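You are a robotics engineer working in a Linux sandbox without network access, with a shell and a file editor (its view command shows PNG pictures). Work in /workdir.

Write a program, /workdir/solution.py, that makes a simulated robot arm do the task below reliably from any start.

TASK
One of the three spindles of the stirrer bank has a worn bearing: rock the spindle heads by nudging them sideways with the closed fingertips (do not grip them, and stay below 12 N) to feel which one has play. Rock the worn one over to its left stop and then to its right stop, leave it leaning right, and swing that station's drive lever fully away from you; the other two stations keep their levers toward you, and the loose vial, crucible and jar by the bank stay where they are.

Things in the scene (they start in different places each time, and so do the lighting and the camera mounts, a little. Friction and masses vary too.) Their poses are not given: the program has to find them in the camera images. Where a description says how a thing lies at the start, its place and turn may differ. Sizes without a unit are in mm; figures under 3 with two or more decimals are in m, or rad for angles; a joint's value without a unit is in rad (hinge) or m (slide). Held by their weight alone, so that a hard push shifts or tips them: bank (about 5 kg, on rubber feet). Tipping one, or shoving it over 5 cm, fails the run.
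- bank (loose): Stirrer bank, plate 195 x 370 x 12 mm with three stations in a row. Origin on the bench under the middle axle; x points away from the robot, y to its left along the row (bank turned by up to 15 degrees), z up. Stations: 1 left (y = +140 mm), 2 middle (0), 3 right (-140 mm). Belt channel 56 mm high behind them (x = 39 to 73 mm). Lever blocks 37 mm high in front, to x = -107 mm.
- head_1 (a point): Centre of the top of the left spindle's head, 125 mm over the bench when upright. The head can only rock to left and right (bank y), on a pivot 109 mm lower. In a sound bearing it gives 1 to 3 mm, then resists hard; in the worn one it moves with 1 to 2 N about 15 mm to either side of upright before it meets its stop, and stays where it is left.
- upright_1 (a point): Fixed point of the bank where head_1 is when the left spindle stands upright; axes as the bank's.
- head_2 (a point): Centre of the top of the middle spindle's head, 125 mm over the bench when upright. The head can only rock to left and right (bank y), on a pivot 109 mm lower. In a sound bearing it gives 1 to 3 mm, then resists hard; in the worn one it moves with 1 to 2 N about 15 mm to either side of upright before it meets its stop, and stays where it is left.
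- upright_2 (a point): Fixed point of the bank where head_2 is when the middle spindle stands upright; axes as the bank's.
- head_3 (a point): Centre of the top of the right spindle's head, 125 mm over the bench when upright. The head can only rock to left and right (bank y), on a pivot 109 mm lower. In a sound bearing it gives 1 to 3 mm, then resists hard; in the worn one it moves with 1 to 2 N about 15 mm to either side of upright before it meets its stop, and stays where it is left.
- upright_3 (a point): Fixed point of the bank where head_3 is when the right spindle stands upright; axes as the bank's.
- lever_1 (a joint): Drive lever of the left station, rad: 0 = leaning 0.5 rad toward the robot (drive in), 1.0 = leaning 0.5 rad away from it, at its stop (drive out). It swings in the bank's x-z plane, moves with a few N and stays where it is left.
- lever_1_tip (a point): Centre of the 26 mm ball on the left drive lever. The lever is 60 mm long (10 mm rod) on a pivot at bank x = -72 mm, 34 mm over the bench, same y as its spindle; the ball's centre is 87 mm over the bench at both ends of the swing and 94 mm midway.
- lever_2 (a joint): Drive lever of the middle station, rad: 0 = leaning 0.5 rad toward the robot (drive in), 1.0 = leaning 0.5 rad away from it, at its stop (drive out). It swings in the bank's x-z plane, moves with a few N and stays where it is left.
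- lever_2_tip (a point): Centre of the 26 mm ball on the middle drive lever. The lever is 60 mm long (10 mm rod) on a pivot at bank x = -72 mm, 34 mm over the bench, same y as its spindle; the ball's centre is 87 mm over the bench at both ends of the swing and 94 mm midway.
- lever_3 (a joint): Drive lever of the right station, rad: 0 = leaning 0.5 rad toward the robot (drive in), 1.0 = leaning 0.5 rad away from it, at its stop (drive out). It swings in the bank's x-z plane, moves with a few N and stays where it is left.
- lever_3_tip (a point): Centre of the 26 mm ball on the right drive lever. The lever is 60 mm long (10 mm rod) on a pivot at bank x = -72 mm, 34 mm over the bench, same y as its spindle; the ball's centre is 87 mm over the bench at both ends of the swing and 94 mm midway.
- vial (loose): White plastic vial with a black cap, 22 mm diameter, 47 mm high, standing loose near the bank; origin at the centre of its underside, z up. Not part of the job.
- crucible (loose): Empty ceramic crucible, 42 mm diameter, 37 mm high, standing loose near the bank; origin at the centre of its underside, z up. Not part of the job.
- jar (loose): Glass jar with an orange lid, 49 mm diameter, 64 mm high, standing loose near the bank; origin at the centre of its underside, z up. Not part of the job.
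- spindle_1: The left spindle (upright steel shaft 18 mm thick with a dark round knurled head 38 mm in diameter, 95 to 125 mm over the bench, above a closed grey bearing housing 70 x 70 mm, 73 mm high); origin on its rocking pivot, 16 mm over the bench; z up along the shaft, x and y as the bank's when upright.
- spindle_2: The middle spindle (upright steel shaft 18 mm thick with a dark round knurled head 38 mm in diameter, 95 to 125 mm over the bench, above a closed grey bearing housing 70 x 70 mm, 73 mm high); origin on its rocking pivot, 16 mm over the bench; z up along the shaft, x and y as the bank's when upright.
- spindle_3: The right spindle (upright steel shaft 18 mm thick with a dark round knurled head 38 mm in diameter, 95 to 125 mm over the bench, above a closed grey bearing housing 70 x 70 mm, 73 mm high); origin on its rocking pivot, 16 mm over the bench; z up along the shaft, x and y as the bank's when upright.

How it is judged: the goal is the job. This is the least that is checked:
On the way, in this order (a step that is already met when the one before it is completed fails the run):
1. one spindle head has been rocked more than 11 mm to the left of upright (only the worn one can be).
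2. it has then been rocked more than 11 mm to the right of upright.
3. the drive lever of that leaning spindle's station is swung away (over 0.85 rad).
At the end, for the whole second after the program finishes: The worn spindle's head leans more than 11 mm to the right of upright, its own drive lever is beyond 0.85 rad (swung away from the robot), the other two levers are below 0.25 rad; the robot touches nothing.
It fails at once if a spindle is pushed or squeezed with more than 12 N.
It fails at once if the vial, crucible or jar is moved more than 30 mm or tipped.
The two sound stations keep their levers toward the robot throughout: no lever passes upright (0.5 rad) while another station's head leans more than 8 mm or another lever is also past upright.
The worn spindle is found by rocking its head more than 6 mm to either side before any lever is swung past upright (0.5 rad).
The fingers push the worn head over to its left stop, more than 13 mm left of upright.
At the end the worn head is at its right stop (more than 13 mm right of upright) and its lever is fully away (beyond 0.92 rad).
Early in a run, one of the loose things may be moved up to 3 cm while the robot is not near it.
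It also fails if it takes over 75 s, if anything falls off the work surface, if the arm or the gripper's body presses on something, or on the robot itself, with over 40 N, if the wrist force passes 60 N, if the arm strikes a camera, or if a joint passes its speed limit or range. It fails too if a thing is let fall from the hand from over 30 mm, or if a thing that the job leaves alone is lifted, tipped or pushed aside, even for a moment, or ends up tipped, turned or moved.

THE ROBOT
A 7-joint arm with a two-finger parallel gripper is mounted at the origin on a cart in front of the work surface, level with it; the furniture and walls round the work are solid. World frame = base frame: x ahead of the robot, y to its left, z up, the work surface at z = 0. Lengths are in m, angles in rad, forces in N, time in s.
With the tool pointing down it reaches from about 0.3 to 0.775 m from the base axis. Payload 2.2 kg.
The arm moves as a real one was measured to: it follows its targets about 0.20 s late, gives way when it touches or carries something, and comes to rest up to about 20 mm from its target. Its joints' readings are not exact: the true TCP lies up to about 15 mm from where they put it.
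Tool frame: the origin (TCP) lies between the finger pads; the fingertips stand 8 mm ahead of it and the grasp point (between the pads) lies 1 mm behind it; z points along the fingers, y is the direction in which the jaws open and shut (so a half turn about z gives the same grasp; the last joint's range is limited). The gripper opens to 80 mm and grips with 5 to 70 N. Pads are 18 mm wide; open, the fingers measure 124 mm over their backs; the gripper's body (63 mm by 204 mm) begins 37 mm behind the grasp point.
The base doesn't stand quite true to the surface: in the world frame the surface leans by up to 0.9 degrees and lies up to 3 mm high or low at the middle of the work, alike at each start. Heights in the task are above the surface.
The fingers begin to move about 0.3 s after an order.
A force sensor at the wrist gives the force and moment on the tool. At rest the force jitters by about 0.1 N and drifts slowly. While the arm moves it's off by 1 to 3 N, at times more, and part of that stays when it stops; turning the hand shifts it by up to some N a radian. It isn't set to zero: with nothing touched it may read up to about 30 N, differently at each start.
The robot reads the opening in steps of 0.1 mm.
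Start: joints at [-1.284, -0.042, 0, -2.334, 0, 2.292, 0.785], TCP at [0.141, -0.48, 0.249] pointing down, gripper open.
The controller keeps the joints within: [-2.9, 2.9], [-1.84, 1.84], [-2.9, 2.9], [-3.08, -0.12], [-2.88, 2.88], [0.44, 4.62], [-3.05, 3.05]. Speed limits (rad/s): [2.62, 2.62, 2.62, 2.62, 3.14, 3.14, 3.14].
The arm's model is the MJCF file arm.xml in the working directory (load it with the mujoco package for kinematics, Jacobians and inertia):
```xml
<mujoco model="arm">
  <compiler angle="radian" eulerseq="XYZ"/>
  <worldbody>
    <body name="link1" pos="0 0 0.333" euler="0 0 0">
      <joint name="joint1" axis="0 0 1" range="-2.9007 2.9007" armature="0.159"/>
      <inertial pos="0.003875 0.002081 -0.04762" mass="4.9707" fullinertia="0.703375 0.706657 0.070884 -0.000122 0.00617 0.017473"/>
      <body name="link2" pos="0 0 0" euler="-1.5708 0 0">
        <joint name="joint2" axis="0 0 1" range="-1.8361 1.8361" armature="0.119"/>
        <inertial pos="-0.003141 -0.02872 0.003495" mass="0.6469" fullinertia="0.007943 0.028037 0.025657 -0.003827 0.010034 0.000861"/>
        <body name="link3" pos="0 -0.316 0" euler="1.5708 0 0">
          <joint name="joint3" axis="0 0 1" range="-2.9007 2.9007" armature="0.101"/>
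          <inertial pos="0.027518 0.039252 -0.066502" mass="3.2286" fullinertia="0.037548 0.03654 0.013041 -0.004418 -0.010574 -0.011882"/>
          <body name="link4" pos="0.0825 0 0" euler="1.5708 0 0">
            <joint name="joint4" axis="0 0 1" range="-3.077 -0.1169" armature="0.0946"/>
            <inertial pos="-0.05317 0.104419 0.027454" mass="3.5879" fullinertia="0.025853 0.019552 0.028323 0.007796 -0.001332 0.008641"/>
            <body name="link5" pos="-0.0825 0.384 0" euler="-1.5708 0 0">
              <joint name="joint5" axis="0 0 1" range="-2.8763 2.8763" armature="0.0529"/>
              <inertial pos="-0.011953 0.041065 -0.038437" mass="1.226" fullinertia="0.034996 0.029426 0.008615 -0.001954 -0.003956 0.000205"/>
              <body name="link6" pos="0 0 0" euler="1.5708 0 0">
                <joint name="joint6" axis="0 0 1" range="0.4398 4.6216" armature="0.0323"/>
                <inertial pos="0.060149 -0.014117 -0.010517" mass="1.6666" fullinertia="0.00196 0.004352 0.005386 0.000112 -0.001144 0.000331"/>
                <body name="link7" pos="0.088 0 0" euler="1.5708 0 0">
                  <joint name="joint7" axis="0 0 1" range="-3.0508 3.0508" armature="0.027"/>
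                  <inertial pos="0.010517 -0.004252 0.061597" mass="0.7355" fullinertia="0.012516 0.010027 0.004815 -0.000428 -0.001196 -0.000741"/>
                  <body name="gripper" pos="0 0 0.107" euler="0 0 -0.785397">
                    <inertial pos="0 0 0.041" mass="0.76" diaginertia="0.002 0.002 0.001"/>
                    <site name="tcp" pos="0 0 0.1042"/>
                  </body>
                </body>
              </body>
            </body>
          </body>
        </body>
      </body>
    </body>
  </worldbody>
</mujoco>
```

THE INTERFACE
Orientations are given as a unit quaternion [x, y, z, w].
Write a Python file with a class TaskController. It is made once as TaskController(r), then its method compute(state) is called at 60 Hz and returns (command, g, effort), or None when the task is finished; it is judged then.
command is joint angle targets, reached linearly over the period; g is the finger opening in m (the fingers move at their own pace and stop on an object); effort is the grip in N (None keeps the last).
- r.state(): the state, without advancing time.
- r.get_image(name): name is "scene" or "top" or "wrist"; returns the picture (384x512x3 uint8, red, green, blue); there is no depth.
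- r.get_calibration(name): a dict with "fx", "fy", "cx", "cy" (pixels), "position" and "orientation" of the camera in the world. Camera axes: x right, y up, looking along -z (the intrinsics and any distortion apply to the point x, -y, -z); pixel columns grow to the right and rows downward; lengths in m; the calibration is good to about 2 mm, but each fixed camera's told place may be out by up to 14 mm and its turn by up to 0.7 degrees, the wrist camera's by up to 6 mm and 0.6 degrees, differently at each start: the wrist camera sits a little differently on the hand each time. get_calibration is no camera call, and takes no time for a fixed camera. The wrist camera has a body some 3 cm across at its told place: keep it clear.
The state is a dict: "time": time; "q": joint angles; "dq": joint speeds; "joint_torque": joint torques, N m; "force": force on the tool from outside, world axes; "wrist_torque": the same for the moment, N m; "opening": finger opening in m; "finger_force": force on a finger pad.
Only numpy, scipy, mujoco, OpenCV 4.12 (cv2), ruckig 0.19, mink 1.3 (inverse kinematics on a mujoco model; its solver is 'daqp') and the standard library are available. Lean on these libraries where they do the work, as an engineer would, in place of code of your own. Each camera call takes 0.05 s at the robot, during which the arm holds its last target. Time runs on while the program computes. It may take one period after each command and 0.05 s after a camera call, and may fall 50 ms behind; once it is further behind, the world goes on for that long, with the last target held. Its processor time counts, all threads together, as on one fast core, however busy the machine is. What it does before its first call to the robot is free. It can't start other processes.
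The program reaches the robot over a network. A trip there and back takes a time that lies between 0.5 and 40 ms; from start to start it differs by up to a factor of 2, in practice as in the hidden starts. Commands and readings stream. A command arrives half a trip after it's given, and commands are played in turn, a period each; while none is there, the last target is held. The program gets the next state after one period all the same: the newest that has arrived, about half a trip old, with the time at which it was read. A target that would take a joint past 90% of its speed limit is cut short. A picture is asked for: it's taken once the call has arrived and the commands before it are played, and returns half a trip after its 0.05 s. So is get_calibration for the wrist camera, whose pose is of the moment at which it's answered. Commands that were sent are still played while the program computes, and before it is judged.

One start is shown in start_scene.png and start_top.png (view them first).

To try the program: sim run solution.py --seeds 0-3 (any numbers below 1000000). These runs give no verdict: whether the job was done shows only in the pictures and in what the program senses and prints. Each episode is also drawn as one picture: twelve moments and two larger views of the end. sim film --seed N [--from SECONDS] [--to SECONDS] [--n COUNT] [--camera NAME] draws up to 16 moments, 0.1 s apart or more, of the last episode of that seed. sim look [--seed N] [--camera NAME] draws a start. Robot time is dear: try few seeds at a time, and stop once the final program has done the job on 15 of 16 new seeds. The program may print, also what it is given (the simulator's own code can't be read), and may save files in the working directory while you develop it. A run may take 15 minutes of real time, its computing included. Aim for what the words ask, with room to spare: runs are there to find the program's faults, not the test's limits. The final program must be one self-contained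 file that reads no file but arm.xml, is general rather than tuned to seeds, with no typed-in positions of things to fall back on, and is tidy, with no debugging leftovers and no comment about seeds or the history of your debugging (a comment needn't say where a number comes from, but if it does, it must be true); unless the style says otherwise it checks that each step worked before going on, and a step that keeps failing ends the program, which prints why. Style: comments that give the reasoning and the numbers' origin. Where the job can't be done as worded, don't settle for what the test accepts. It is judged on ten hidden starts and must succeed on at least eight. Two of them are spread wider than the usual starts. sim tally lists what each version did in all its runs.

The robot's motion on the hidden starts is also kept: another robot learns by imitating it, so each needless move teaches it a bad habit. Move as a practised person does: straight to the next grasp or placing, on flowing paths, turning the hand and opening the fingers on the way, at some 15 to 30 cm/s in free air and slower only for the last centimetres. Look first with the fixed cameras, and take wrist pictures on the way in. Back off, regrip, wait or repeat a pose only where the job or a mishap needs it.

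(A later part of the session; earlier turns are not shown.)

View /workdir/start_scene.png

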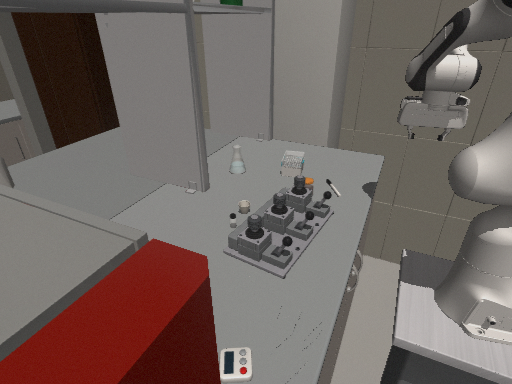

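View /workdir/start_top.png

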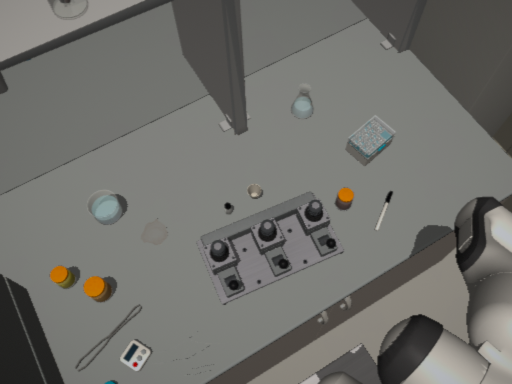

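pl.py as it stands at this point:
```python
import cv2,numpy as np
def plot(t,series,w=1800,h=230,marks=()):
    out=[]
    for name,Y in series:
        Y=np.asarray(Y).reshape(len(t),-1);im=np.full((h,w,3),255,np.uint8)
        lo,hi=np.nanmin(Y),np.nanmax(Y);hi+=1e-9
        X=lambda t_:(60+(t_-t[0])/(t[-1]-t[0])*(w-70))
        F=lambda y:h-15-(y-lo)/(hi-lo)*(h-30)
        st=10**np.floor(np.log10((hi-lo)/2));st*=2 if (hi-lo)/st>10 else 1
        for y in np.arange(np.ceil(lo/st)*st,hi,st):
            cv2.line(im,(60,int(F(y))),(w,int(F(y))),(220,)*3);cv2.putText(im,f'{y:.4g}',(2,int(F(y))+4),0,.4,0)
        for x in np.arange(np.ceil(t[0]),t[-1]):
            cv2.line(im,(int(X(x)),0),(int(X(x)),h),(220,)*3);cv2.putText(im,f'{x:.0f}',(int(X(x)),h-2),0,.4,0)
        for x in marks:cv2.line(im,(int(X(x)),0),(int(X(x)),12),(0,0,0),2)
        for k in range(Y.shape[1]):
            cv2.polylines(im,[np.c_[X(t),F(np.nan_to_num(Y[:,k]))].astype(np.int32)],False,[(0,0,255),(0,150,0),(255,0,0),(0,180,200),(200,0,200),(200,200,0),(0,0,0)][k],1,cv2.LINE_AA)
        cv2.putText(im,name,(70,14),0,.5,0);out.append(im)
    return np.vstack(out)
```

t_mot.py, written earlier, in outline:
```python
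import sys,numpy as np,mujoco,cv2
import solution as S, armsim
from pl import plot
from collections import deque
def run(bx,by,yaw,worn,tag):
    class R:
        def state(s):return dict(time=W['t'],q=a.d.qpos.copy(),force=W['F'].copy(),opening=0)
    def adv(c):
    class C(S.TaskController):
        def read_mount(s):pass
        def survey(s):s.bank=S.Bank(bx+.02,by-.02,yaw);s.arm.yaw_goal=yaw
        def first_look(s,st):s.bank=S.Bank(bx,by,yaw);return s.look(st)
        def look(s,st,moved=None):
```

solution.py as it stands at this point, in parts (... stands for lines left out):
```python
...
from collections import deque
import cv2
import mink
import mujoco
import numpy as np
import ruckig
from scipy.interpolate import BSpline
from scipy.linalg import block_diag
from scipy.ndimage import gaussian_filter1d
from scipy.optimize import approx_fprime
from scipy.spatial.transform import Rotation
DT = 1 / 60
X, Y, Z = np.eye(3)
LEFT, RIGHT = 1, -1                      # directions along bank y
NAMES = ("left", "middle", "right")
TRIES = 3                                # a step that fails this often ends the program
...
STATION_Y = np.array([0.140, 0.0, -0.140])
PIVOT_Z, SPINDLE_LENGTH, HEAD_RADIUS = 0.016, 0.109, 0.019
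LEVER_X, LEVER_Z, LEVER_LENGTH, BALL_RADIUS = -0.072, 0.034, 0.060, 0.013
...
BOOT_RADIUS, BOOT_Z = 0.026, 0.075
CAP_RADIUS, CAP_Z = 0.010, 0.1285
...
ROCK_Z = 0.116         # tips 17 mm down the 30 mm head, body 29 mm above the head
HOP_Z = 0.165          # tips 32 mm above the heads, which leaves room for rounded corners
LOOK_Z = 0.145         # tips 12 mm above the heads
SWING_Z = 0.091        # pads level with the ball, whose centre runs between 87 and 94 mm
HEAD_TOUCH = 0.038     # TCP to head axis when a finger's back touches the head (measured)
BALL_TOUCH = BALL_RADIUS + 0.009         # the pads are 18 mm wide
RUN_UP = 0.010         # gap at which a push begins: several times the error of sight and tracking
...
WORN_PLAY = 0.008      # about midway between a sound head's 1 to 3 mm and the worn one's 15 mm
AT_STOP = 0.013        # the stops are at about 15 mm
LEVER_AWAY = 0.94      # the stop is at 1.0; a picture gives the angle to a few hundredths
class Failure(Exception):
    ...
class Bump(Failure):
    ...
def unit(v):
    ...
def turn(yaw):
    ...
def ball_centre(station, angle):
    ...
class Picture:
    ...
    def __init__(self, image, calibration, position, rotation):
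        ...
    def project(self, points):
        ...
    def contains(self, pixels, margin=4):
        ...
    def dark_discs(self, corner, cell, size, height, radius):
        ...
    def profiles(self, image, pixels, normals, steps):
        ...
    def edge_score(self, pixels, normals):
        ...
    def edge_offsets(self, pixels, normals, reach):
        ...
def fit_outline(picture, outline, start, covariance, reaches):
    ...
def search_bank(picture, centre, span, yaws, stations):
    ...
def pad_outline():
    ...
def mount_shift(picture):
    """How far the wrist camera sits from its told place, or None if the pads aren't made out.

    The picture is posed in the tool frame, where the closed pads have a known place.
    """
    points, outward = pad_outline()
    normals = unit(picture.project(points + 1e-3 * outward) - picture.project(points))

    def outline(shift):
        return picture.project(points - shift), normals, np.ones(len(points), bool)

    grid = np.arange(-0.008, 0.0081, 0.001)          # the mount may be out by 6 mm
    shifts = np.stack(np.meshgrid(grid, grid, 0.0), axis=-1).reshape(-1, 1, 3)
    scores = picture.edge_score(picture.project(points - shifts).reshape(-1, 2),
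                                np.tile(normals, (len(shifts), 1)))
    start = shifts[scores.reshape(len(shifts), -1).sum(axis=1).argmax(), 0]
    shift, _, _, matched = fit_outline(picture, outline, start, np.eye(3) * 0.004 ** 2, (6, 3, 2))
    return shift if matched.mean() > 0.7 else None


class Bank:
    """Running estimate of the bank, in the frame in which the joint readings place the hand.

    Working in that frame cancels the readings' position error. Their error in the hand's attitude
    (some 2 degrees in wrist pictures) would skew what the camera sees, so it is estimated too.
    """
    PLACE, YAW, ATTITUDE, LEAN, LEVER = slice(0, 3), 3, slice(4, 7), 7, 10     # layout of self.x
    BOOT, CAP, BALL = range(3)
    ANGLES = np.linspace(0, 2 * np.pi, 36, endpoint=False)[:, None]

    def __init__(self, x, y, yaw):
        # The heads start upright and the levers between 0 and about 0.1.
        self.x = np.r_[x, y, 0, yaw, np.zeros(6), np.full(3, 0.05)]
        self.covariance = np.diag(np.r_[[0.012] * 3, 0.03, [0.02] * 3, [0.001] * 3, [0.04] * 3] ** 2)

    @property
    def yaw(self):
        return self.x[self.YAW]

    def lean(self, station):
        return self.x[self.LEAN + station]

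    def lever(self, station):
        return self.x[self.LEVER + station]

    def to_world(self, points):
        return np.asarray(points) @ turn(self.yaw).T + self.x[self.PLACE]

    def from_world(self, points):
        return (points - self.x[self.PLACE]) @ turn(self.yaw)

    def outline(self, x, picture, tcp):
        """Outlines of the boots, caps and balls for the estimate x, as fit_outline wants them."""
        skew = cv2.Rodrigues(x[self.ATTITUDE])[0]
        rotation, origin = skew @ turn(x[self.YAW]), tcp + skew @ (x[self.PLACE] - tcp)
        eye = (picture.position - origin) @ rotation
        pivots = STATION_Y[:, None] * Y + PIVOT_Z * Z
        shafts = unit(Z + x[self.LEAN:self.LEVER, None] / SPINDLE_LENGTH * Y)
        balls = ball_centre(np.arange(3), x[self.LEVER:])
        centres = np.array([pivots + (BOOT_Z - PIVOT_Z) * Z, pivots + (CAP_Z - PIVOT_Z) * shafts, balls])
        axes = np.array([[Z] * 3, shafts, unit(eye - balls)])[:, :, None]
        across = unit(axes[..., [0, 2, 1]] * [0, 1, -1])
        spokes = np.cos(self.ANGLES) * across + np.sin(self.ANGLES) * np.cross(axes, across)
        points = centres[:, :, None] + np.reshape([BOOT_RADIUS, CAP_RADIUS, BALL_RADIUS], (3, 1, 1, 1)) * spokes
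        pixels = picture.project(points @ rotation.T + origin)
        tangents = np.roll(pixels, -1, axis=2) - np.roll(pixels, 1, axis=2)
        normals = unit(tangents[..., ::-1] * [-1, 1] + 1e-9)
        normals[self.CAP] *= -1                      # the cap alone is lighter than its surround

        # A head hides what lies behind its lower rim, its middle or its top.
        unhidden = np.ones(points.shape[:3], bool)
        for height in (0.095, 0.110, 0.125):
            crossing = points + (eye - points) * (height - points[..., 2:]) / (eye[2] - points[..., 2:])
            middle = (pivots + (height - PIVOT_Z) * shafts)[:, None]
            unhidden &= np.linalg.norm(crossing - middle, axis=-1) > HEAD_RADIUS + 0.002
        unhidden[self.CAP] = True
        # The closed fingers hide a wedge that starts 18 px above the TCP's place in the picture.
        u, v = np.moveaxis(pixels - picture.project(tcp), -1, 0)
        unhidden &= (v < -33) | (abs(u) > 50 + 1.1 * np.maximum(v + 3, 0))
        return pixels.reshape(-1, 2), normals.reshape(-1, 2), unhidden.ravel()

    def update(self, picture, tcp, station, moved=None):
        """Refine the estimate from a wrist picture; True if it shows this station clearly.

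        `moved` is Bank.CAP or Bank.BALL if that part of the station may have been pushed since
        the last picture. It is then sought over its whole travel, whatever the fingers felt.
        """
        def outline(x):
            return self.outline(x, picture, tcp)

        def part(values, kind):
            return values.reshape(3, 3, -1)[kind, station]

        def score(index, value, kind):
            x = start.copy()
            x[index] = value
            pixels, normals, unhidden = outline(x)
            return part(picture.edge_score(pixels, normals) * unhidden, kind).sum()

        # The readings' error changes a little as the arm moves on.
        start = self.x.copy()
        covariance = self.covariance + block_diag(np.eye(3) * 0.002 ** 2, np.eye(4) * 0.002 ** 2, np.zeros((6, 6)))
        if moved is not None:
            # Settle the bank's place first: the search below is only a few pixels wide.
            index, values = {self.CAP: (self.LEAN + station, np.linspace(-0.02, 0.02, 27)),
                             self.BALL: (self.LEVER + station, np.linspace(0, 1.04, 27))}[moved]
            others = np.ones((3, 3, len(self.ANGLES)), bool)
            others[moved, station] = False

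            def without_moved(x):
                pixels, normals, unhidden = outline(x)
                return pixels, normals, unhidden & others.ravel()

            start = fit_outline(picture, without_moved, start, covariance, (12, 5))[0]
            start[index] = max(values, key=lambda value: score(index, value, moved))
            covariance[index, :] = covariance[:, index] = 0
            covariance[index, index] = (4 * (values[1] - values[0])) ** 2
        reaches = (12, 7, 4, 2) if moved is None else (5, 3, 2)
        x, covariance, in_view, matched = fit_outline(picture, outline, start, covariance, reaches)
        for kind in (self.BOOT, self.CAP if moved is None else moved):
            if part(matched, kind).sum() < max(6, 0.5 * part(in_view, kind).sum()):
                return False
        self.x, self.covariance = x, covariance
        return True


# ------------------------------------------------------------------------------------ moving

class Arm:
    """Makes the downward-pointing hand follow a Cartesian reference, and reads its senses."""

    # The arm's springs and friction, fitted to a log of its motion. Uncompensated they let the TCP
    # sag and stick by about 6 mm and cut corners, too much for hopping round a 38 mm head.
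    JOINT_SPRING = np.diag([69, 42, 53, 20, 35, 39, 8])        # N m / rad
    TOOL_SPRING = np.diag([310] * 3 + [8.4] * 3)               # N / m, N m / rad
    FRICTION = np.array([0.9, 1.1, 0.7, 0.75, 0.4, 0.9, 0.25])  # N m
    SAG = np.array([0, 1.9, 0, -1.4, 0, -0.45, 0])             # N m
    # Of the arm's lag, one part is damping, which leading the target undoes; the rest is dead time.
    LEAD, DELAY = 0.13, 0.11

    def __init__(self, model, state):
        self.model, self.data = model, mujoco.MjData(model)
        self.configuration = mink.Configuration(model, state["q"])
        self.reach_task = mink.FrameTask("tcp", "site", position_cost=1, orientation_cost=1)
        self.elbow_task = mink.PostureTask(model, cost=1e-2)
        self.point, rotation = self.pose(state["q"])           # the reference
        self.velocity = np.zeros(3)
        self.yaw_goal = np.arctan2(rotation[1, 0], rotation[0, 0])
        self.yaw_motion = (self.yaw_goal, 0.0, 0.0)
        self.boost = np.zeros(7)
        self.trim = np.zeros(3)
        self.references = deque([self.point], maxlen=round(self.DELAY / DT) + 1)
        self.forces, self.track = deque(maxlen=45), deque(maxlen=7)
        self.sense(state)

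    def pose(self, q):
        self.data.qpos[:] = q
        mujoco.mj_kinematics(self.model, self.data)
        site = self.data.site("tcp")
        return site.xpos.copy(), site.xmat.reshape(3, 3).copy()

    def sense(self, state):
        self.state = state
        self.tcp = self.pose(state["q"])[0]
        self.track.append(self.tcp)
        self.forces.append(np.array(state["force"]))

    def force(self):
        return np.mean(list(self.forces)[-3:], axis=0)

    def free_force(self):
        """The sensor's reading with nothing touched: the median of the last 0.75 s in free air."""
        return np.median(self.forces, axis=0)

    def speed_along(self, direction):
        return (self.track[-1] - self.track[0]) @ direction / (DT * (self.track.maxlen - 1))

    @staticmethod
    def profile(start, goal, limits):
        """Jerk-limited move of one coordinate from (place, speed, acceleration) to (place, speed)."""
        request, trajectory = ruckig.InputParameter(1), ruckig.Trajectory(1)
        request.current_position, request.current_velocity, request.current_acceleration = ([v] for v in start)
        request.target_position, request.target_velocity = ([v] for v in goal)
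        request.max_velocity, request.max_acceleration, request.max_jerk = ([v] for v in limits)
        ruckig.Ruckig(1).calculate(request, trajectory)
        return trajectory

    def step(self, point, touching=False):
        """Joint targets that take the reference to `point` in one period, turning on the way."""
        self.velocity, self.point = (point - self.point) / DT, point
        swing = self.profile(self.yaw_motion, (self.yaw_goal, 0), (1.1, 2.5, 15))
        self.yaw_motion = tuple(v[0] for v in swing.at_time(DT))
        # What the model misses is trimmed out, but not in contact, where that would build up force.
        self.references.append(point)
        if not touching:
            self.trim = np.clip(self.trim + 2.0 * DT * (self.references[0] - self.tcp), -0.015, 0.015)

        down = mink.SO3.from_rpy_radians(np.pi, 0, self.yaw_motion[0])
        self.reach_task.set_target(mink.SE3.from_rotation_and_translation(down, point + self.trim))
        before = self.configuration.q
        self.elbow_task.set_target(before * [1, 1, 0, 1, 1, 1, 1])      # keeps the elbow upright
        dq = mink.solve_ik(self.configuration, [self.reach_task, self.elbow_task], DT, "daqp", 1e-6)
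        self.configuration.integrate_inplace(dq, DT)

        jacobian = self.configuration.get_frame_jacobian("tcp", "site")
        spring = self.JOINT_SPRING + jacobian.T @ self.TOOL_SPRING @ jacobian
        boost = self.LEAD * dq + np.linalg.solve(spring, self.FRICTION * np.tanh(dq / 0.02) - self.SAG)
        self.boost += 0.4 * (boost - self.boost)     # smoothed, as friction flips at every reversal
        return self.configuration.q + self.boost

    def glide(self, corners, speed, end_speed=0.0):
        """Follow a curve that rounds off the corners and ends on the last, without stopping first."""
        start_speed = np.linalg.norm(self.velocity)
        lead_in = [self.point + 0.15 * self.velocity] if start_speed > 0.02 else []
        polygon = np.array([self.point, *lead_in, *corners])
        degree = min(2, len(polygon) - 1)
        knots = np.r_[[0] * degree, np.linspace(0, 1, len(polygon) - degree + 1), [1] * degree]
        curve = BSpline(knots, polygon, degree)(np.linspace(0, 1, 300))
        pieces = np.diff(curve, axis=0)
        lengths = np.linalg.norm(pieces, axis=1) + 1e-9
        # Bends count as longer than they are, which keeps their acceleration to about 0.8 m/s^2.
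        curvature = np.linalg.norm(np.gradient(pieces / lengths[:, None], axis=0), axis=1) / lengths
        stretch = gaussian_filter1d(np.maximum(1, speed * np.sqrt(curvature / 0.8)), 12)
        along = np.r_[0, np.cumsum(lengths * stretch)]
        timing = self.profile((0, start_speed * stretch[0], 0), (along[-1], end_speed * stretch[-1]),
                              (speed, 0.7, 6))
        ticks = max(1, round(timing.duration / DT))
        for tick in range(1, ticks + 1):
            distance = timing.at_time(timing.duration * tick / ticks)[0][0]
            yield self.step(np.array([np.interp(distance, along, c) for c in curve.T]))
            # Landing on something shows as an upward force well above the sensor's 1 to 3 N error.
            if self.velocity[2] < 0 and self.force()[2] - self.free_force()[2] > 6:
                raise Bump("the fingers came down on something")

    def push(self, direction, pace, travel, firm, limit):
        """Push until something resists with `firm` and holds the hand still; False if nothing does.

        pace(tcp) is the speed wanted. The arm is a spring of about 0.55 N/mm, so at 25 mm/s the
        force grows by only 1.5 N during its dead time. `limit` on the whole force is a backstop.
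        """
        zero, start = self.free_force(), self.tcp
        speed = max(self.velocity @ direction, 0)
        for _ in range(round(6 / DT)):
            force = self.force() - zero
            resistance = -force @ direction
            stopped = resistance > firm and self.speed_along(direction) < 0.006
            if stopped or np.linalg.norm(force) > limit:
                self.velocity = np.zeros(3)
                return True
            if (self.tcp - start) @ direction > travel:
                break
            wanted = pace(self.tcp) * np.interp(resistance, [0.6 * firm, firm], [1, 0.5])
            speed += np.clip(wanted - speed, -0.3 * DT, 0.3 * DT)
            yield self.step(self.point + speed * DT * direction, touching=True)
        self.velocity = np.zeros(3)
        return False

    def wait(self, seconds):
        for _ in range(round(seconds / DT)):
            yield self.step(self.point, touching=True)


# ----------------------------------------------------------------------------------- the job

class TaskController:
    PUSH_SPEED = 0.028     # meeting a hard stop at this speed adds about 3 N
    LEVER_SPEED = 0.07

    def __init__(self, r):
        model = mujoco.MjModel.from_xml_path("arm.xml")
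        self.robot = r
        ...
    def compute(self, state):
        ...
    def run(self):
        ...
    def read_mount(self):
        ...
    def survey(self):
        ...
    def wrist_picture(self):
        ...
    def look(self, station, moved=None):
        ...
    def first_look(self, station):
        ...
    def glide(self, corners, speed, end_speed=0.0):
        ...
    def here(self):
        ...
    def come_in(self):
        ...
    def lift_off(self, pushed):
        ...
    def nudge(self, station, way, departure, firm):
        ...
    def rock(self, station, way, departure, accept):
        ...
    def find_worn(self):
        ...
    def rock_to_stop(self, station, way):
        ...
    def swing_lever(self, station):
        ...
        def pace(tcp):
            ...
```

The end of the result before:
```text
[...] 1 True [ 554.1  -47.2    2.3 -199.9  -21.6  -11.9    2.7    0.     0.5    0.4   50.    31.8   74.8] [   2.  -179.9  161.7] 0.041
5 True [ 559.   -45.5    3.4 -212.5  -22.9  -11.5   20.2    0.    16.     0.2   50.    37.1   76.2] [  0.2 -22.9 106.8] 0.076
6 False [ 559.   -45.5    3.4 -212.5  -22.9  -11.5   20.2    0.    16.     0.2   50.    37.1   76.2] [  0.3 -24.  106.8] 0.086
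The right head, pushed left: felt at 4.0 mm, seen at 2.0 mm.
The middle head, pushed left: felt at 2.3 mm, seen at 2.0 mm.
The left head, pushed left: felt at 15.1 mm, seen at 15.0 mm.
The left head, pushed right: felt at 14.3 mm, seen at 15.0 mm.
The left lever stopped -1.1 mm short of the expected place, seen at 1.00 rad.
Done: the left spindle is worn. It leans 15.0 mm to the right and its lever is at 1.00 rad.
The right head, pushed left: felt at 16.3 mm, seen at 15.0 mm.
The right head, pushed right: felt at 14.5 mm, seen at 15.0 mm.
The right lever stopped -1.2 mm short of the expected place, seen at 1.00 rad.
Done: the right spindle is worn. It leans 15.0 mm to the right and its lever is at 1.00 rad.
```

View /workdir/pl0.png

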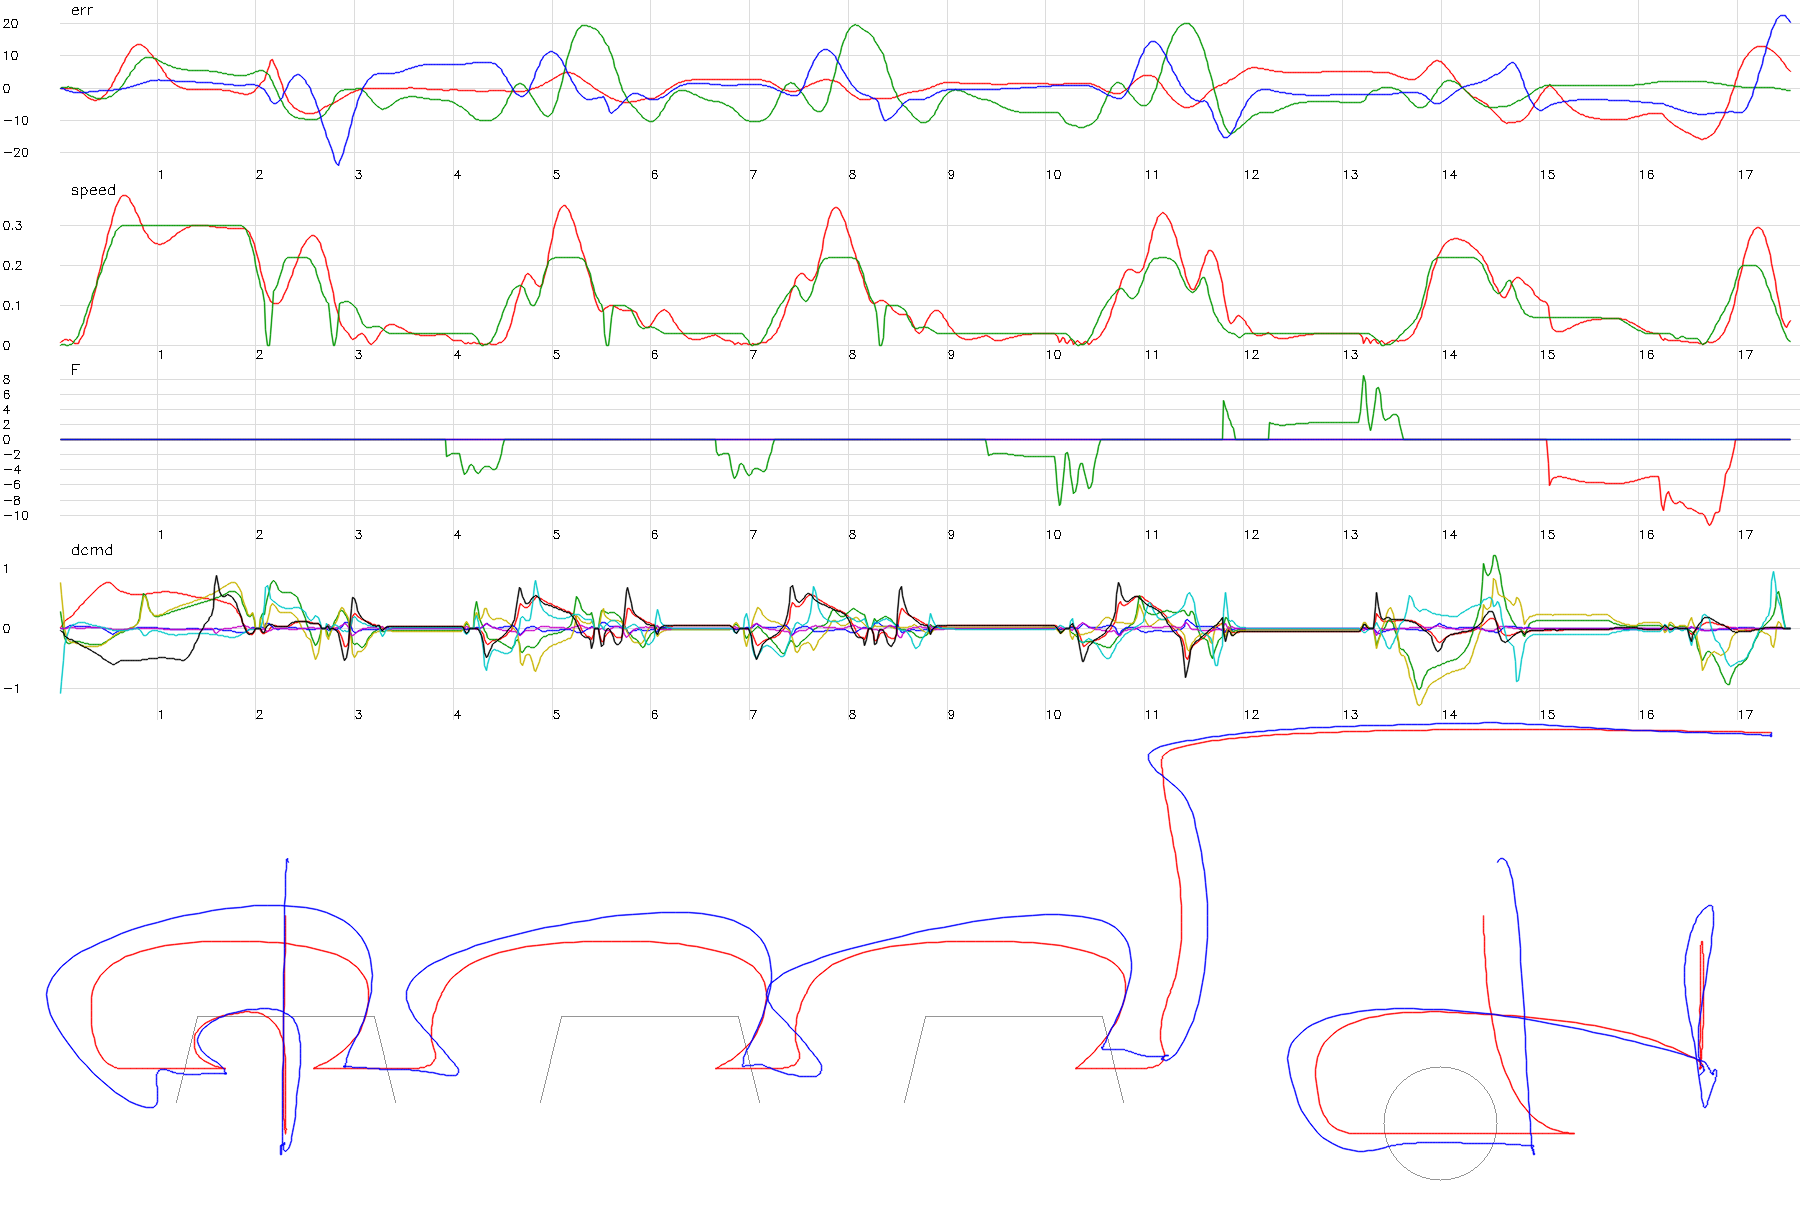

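```bash
cd /workdir; python - <<'E'
s=open('solution.py').read()
def rep(a,b):
    global s
    assert s.count(a)==1,a
    s=s.replace(a,b)
rep('''    # Of the arm's lag, one part is damping, which leading the target undoes; the rest is dead time.
    LEAD, DELAY = 0.13, 0.11
''','''    DELAY = 0.24           # from reference to reading: the arm's 0.20 s and the network trip
''')
rep('self.LEAD * dq + ','')
rep("sag and stick by about 6 mm and cut corners, too much for hopping round a 38 mm head.","sag and stick by about 6 mm, too much for meeting a round head with an 18 mm wide finger.")
rep("2.0 * DT * (self.ref","0.7 * DT * (self.ref")
open('solution.py','w').write(s)
E
sed -i 's/t-.11/t-.24/' t_mot.py; python t_mot.py
```

View /workdir/pl0.png

```text
The right head, pushed left: felt at 2.5 mm, seen at 2.0 mm.
The middle head, pushed left: felt at 2.1 mm, seen at 2.0 mm.
The left head, pushed left: felt at 15.0 mm, seen at 15.0 mm.
The left head, pushed right: felt at 14.5 mm, seen at 15.0 mm.
The left lever stopped -1.2 mm short of the expected place, seen at 1.00 rad.
Done: the left spindle is worn. It leans 15.0 mm to the right and its lever is at 1.00 rad.
The right head, pushed left: felt at 15.4 mm, seen at 15.0 mm.
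The right head, pushed right: felt at 14.3 mm, seen at 15.0 mm.
The right lever stopped -1.3 mm short of the expected place, seen at 1.00 rad.
Done: the right spindle is worn. It leans 15.0 mm to the right and its lever is at 1.00 rad.
```

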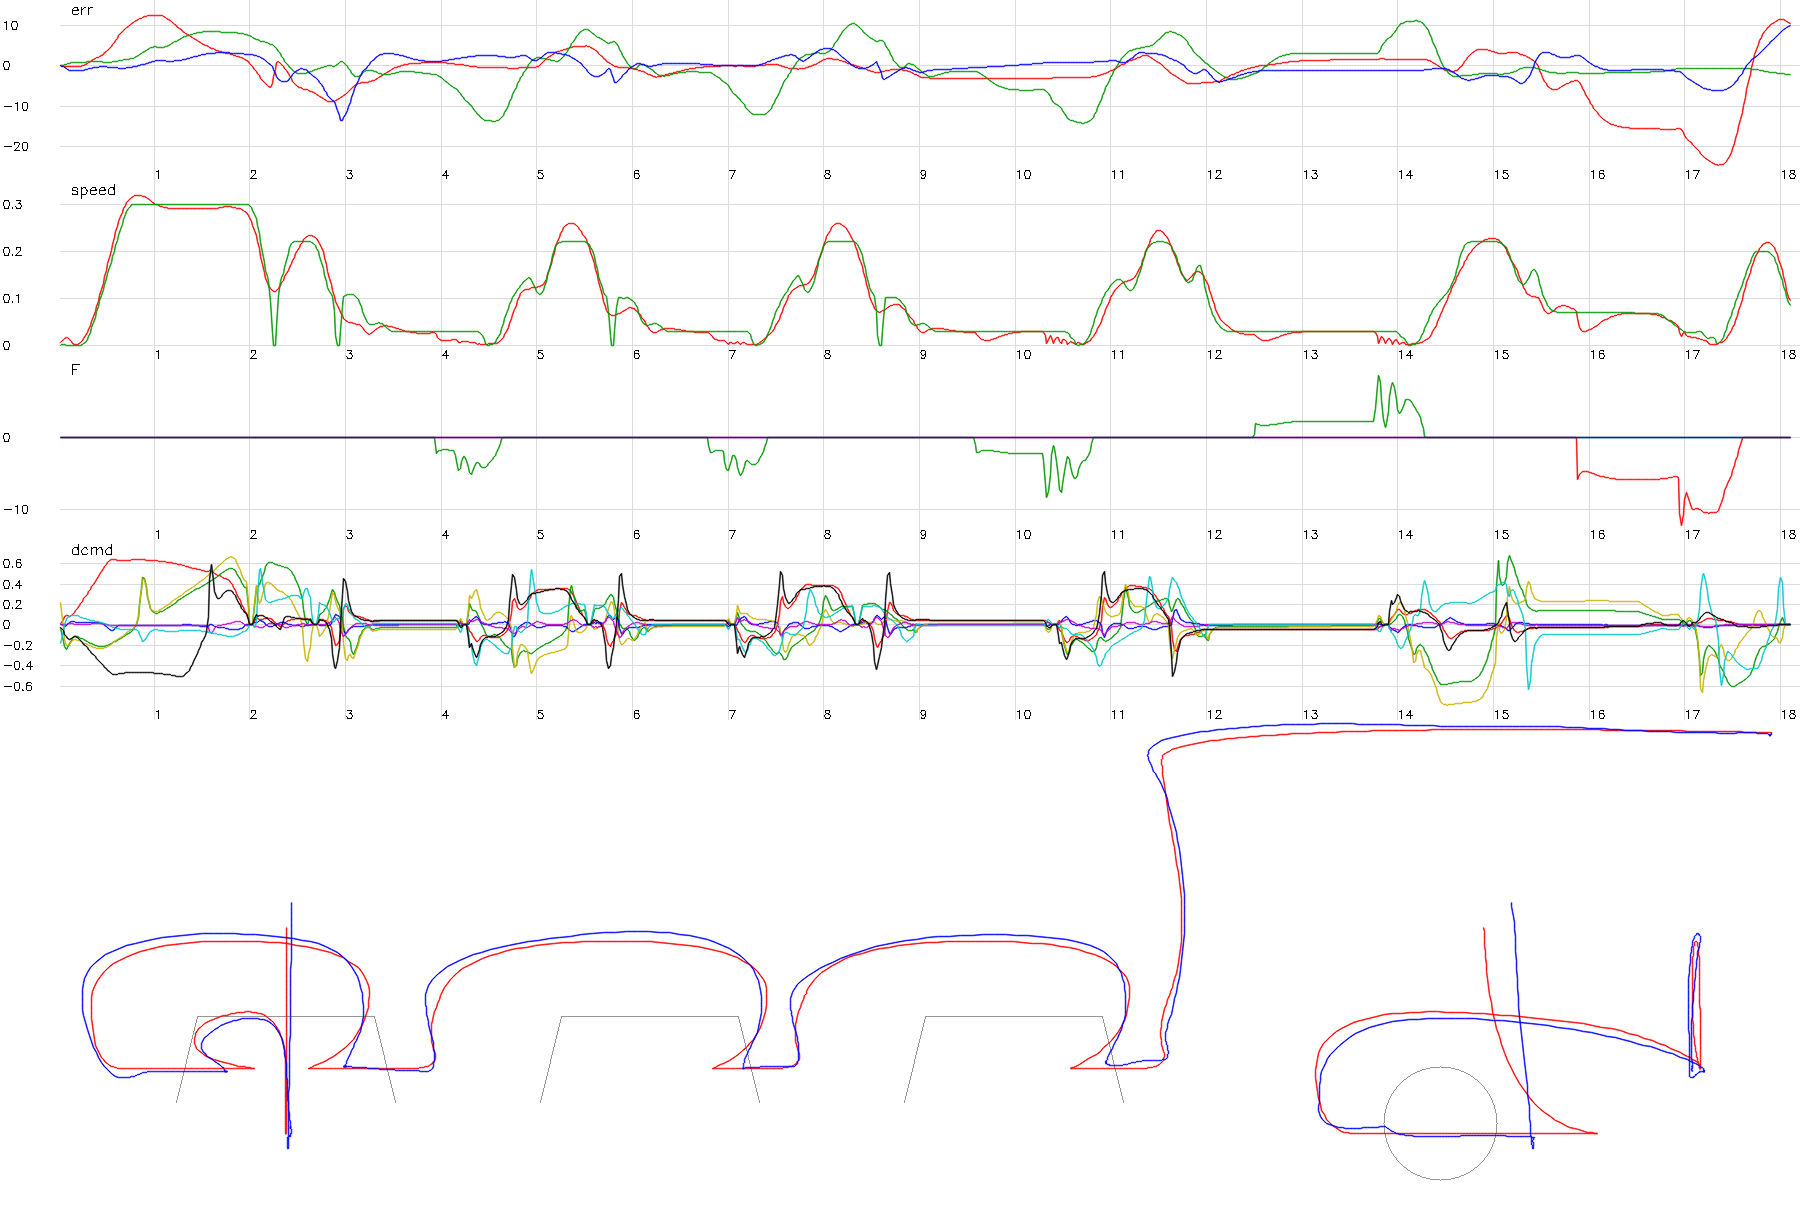

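```bash
cd /workdir; python - <<'E'
s=open('solution.py').read()
def rep(a,b):
    global s
    assert s.count(a)==1,a
    s=s.replace(a,b)
rep('''        # What the model misses is trimmed out, but not in contact, where that would build up force.
        self.references.append(point)
        if not touching:
''','''        # What the model misses is trimmed out, but not while the arm is sprung against something
        # or for the 0.7 s it takes to come away: that would build up force.
        self.references.append(point)
        self.free_time = 0.0 if touching else self.free_time + DT
        if self.free_time > 0.7:
''')
rep('''        self.trim = np.zeros(3)
''','''        self.trim, self.free_time = np.zeros(3), 0.0
''')
rep('''
    def wait(self, seconds):
        for _ in range(round(seconds / DT)):
            yield self.step(self.point, touching=True)
''','')
rep("PUSH_SPEED = 0.028 ","PUSH_SPEED = 0.022 ")
open('solution.py','w').write(s)
E
cat > tail.py <<'E'

import pickle,time
_T=TaskController
class TaskController(_T):
    def __init__(s,r):
        s.log=[];s.pics=[];s.raw=None;me=s
        class R:
            state=staticmethod(r.state);get_calibration=staticmethod(r.get_calibration)
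            def get_image(_,n):
                b=r.state();im=r.get_image(n);me.raw=(n,im,b,r.state());return im
        super().__init__(R())
    def _rec(s,f,station,moved,first):
        x,c=s.bank.x.copy(),s.bank.covariance.copy();ok=f()
        s.pics.append(dict(raw=s.raw,x0=x,c0=c,x=s.bank.x.copy(),ok=ok,station=station,moved=moved,first=first,mp=s.mount_place,mt=s.mount_turn,lens=s.lens,pic=(s.last[0].position,s.last[0].rotation),tcp=s.last[1],chk=s.mount_checked));return ok
    def wrist_picture(s):
        s.last=_T.wrist_picture(s);return s.last
    def look(s,station,moved=None):return s._rec(lambda:_T.look(s,station,moved),station,moved,False)
    def first_look(s,station):return s._rec(lambda:_T.first_look(s,station),station,None,True)
    def compute(s,st):
        c=_T.compute(s,st)
        if c is None:
            n=f'data/r{time.time_ns()}.pkl';pickle.dump((s.log,s.pics),open(n,'wb'));print(n)
        else:s.log.append(dict(st,cmd=c[0],ref=s.arm.point,tcp=s.arm.tcp,bank=s.bank.x.copy(),trim=s.arm.trim))
        return c
E
cat > dev.sh <<'E'
cat solution.py tail.py > dev.py; sim run dev.py --seeds $1
E
cat > an.py <<'E'
import sys,pickle,glob,cv2,numpy as np
from solution import *
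from pl import plot
from t_mot import paths
np.set_printoptions(precision=1,suppress=True,linewidth=190)
def an(f,k):
    log,pics=pickle.load(open(f,'rb'));A=lambda n:np.array([l[n] for l in log]);t=A('time');B=A('bank')
    Rb=turn(B[-1,3]);p=(A('tcp')-B[-1,:3])@Rb;ref=(A('ref')-B[-1,:3])@Rb;rl=np.array([np.interp(t-.24,t,x) for x in ref.T]).T
    F=(A('force')-np.median(A('force')[t>3],0))@Rb
    sp=np.linalg.norm(p[4:]-p[:-4],axis=1)/(t[4:]-t[:-4])
    im=plot(t,[('err',(p-rl)*1e3),('speed',np.r_[0,0,sp,0,0]),('F',F),('x',np.clip(p[:,0],-.01,.01)*1e3)],h=190,marks=[q['raw'][2]['time'] for q in pics])
    cv2.imwrite(f'pl{k}.png',np.vstack([im,paths(p,rl,0)]));ims=[]
    print(f,'mount',pics[-1]['mp']*1e3-[69.98,-10.16,-84.13],pics[0]['chk'],'top',pics[0]['x0'][:4]*1e3,'maxgap',np.sort(np.diff(t))[-3:]*1e3)
    for q in pics:
        b=Bank(0,0,0);b.x=q['x'];P=Picture(q['raw'][1],q['lens'],*q['pic']);px,n,vis=b.outline(b.x,P,q['tcp']);off,fo=P.edge_offsets(px,n,2)
        vis&=P.contains(px);m=(vis&fo&(abs(off)<1.5)).reshape(3,3,-1).sum(2)[:,q['station']]
        print(' ',int(q['ok']),q['station'],q['moved'],q['x']*1e3,b.from_world(q['tcp'])*1e3,m,vis.reshape(3,3,-1).sum(2)[:,q['station']])
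        im=q['raw'][1][...,::-1].copy()
        for a,g in zip(px[vis],(fo&(abs(off)<1.5))[vis]):cv2.circle(im,np.round(a).astype(int).tolist(),1,(0,255,0) if g else (0,0,255),-1)
        ims.append(im)
    ims+=[im*0]*(-len(ims)%3);cv2.imwrite(f'w{k}.png',np.vstack([np.hstack(ims[i:i+3]) for i in range(0,len(ims),3)]))
for k,f in enumerate(sorted(glob.glob('data/r*.pkl'))[-int(sys.argv[1]):]):an(f,k)
E
sh dev.sh 2-4; python an.py 3
```

```text
seed 2: ran (18.27 s, 0.07 s of it while the program computed)
  peaks (forces smoothed over 0.04 s; joint_speed as a share of its limit): {'wrist_N': 13.36, 'joint_speed': 0.29}
  printed:
    The right head, pushed left: felt at 4.2 mm, seen at 2.1 mm.
    The middle head, pushed left: felt at 18.5 mm, seen at 15.6 mm.
    The middle head, pushed right: felt at 18.5 mm, seen at 15.2 mm.
    The middle lever stopped -6.6 mm short of the expected place, seen at 1.00 rad.
    Done: the middle spindle is worn. It leans 15.3 mm to the right and its lever is at 1.00 rad.
    data/r1799219451939650433.pkl
seed 3: ran (15.37 s, 0.05 s of it while the program computed)
  peaks (forces smoothed over 0.04 s; joint_speed as a share of its limit): {'wrist_N': 13.49, 'joint_speed': 0.26}
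  printed:
    The right head, pushed left: felt at 17.9 mm, seen at 15.6 mm.
    The right head, pushed right: felt at 19.4 mm, not seen.
    The right lever stopped -7.8 mm short of the expected place, seen at 0.99 rad.
    Done: the right spindle is worn. It leans 16.3 mm to the right and its lever is at 0.99 rad.
    data/r1799219437509467157.pkl
seed 4: ran (9.15 s)
  peaks (forces smoothed over 0.04 s; joint_speed as a share of its limit): {'wrist_N': 3.29, 'joint_speed': 0.4}
  printed:
    Giving up: the wrist camera cannot make out the right station.
    data/r1799219415706706428.pkl
seed 2 drawn, picture: /workdir/pics/film_13_2.png
seed 3 drawn, picture: /workdir/pics/film_13_3.png
seed 4 drawn, picture: /workdir/pics/film_13_4.png
3 run
data/r1799219415706706428.pkl mount [-1.9 -0.  -4.7] True top [ 585.    17.     0.  -209.4] maxgap [75.  75.  83.3]
  0 2 None [ 585.    17.     0.  -209.4    0.     0.     0.     0.     0.     0.    50.    50.    50. ] [-112.2 -194.6  245.4] [2 0 1] [20 25 36]
  0 2 None [ 585.    17.     0.  -209.4    0.     0.     0.     0.     0.     0.    50.    50.    50. ] [-110.7 -177.7  249.5] [2 0 2] [21 36 36]
  0 2 None [ 585.    17.     0.  -209.4    0.     0.     0.     0.     0.     0.    50.    50.    50. ] [-109.7 -176.7  249.3] [2 0 2] [21 36 36]
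data/r1799219437509467157.pkl mount [-0.7 -0.5  1.8] True top [579.   -4.    0.   34.9] maxgap [75.  75.  83.3]
  1 2 None [580.8  -2.1   1.5  48.1 -11.7   1.1   5.5   0.    0.    0.3  50.   41.9  -5.8] [-119.3 -186.3  243. ] [18 18 36] [18 18 36]
  1 2 None [580.4  -2.4   3.1  45.8 -13.9  -2.2   7.8   0.    0.    0.2  50.   43.9  -4.9] [ -19.1 -200.8  172. ] [21 34 36] [22 36 36]
  1 2 1 [583.   -1.8   4.9  42.8 -16.2  -2.5  11.3   0.    0.   15.6  50.   45.2  -2.1] [  -0.6 -160.1  115.2] [19 17  0] [19 27  0]
  0 2 1 [583.   -1.8   4.9  42.8 -16.2  -2.5  11.3   0.    0.   15.6  50.   45.2  -2.1] [  -1.5 -121.4  120.7] [12  0  0] [21  0  0]
  1 2 2 [583.   -1.7   0.3  41.1  -3.7  -3.5  13.7   0.    0.  -16.3  50.   29.6 989.5] [ -77.9 -142.   175.9] [15 36 25] [22 36 36]
data/r1799219451939650433.pkl mount [ 4.5 -0.7 -1.2] True top [ 567.   -40.     0.  -209.4] maxgap [75.  75.  83.3]
  1 2 None [ 557.7  -50.8   -2.8 -218.1   -7.4  -10.8   23.8    0.     0.     0.8   50.    17.9   64.4] [-103.5 -180.   247.8] [21 36 36] [21 36 36]
  1 2 None [ 555.8  -47.3   -0.2 -211.   -12.4  -12.1   15.4    0.     0.     0.8   50.    21.9   69.9] [ -14.3 -204.   170.8] [20 36 36] [22 36 36]
  1 2 1 [ 557.5  -46.6    1.3 -211.8  -13.9  -11.6   16.6    0.     0.     2.1   50.    22.3   72.1] [  -0.1 -173.8  115.6] [20 17  0] [21 25  0]
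  1 1 None [ 558.   -45.7    3.  -213.   -18.5  -11.4   17.5    0.     0.6    1.8   50.    22.7   75.3] [  0.5 -80.3 157.9] [17 36 18] [23 36 28]
  1 1 1 [ 559.1  -45.7    3.6 -213.1  -22.3   -9.4   21.5    0.    15.6    1.7   50.    26.5   78.8] [ -2.7 -19.4 117.7] [20 19  0] [21 29  0]
  1 1 1 [ 559.1  -45.8    3.8 -214.2  -23.3   -9.    20.6    0.   -15.2    1.7   50.    26.2   79.1] [  2.5  19.5 116.3] [19 14  0] [19 25  0]
  1 1 2 [ 558.5  -45.7    3.4 -213.4  -25.6  -12.3   22.6    0.   -15.3    1.6   10.7  996.6   98. ] [-76.3  -2.6 171.1] [21 25 36] [21 36 36]
```

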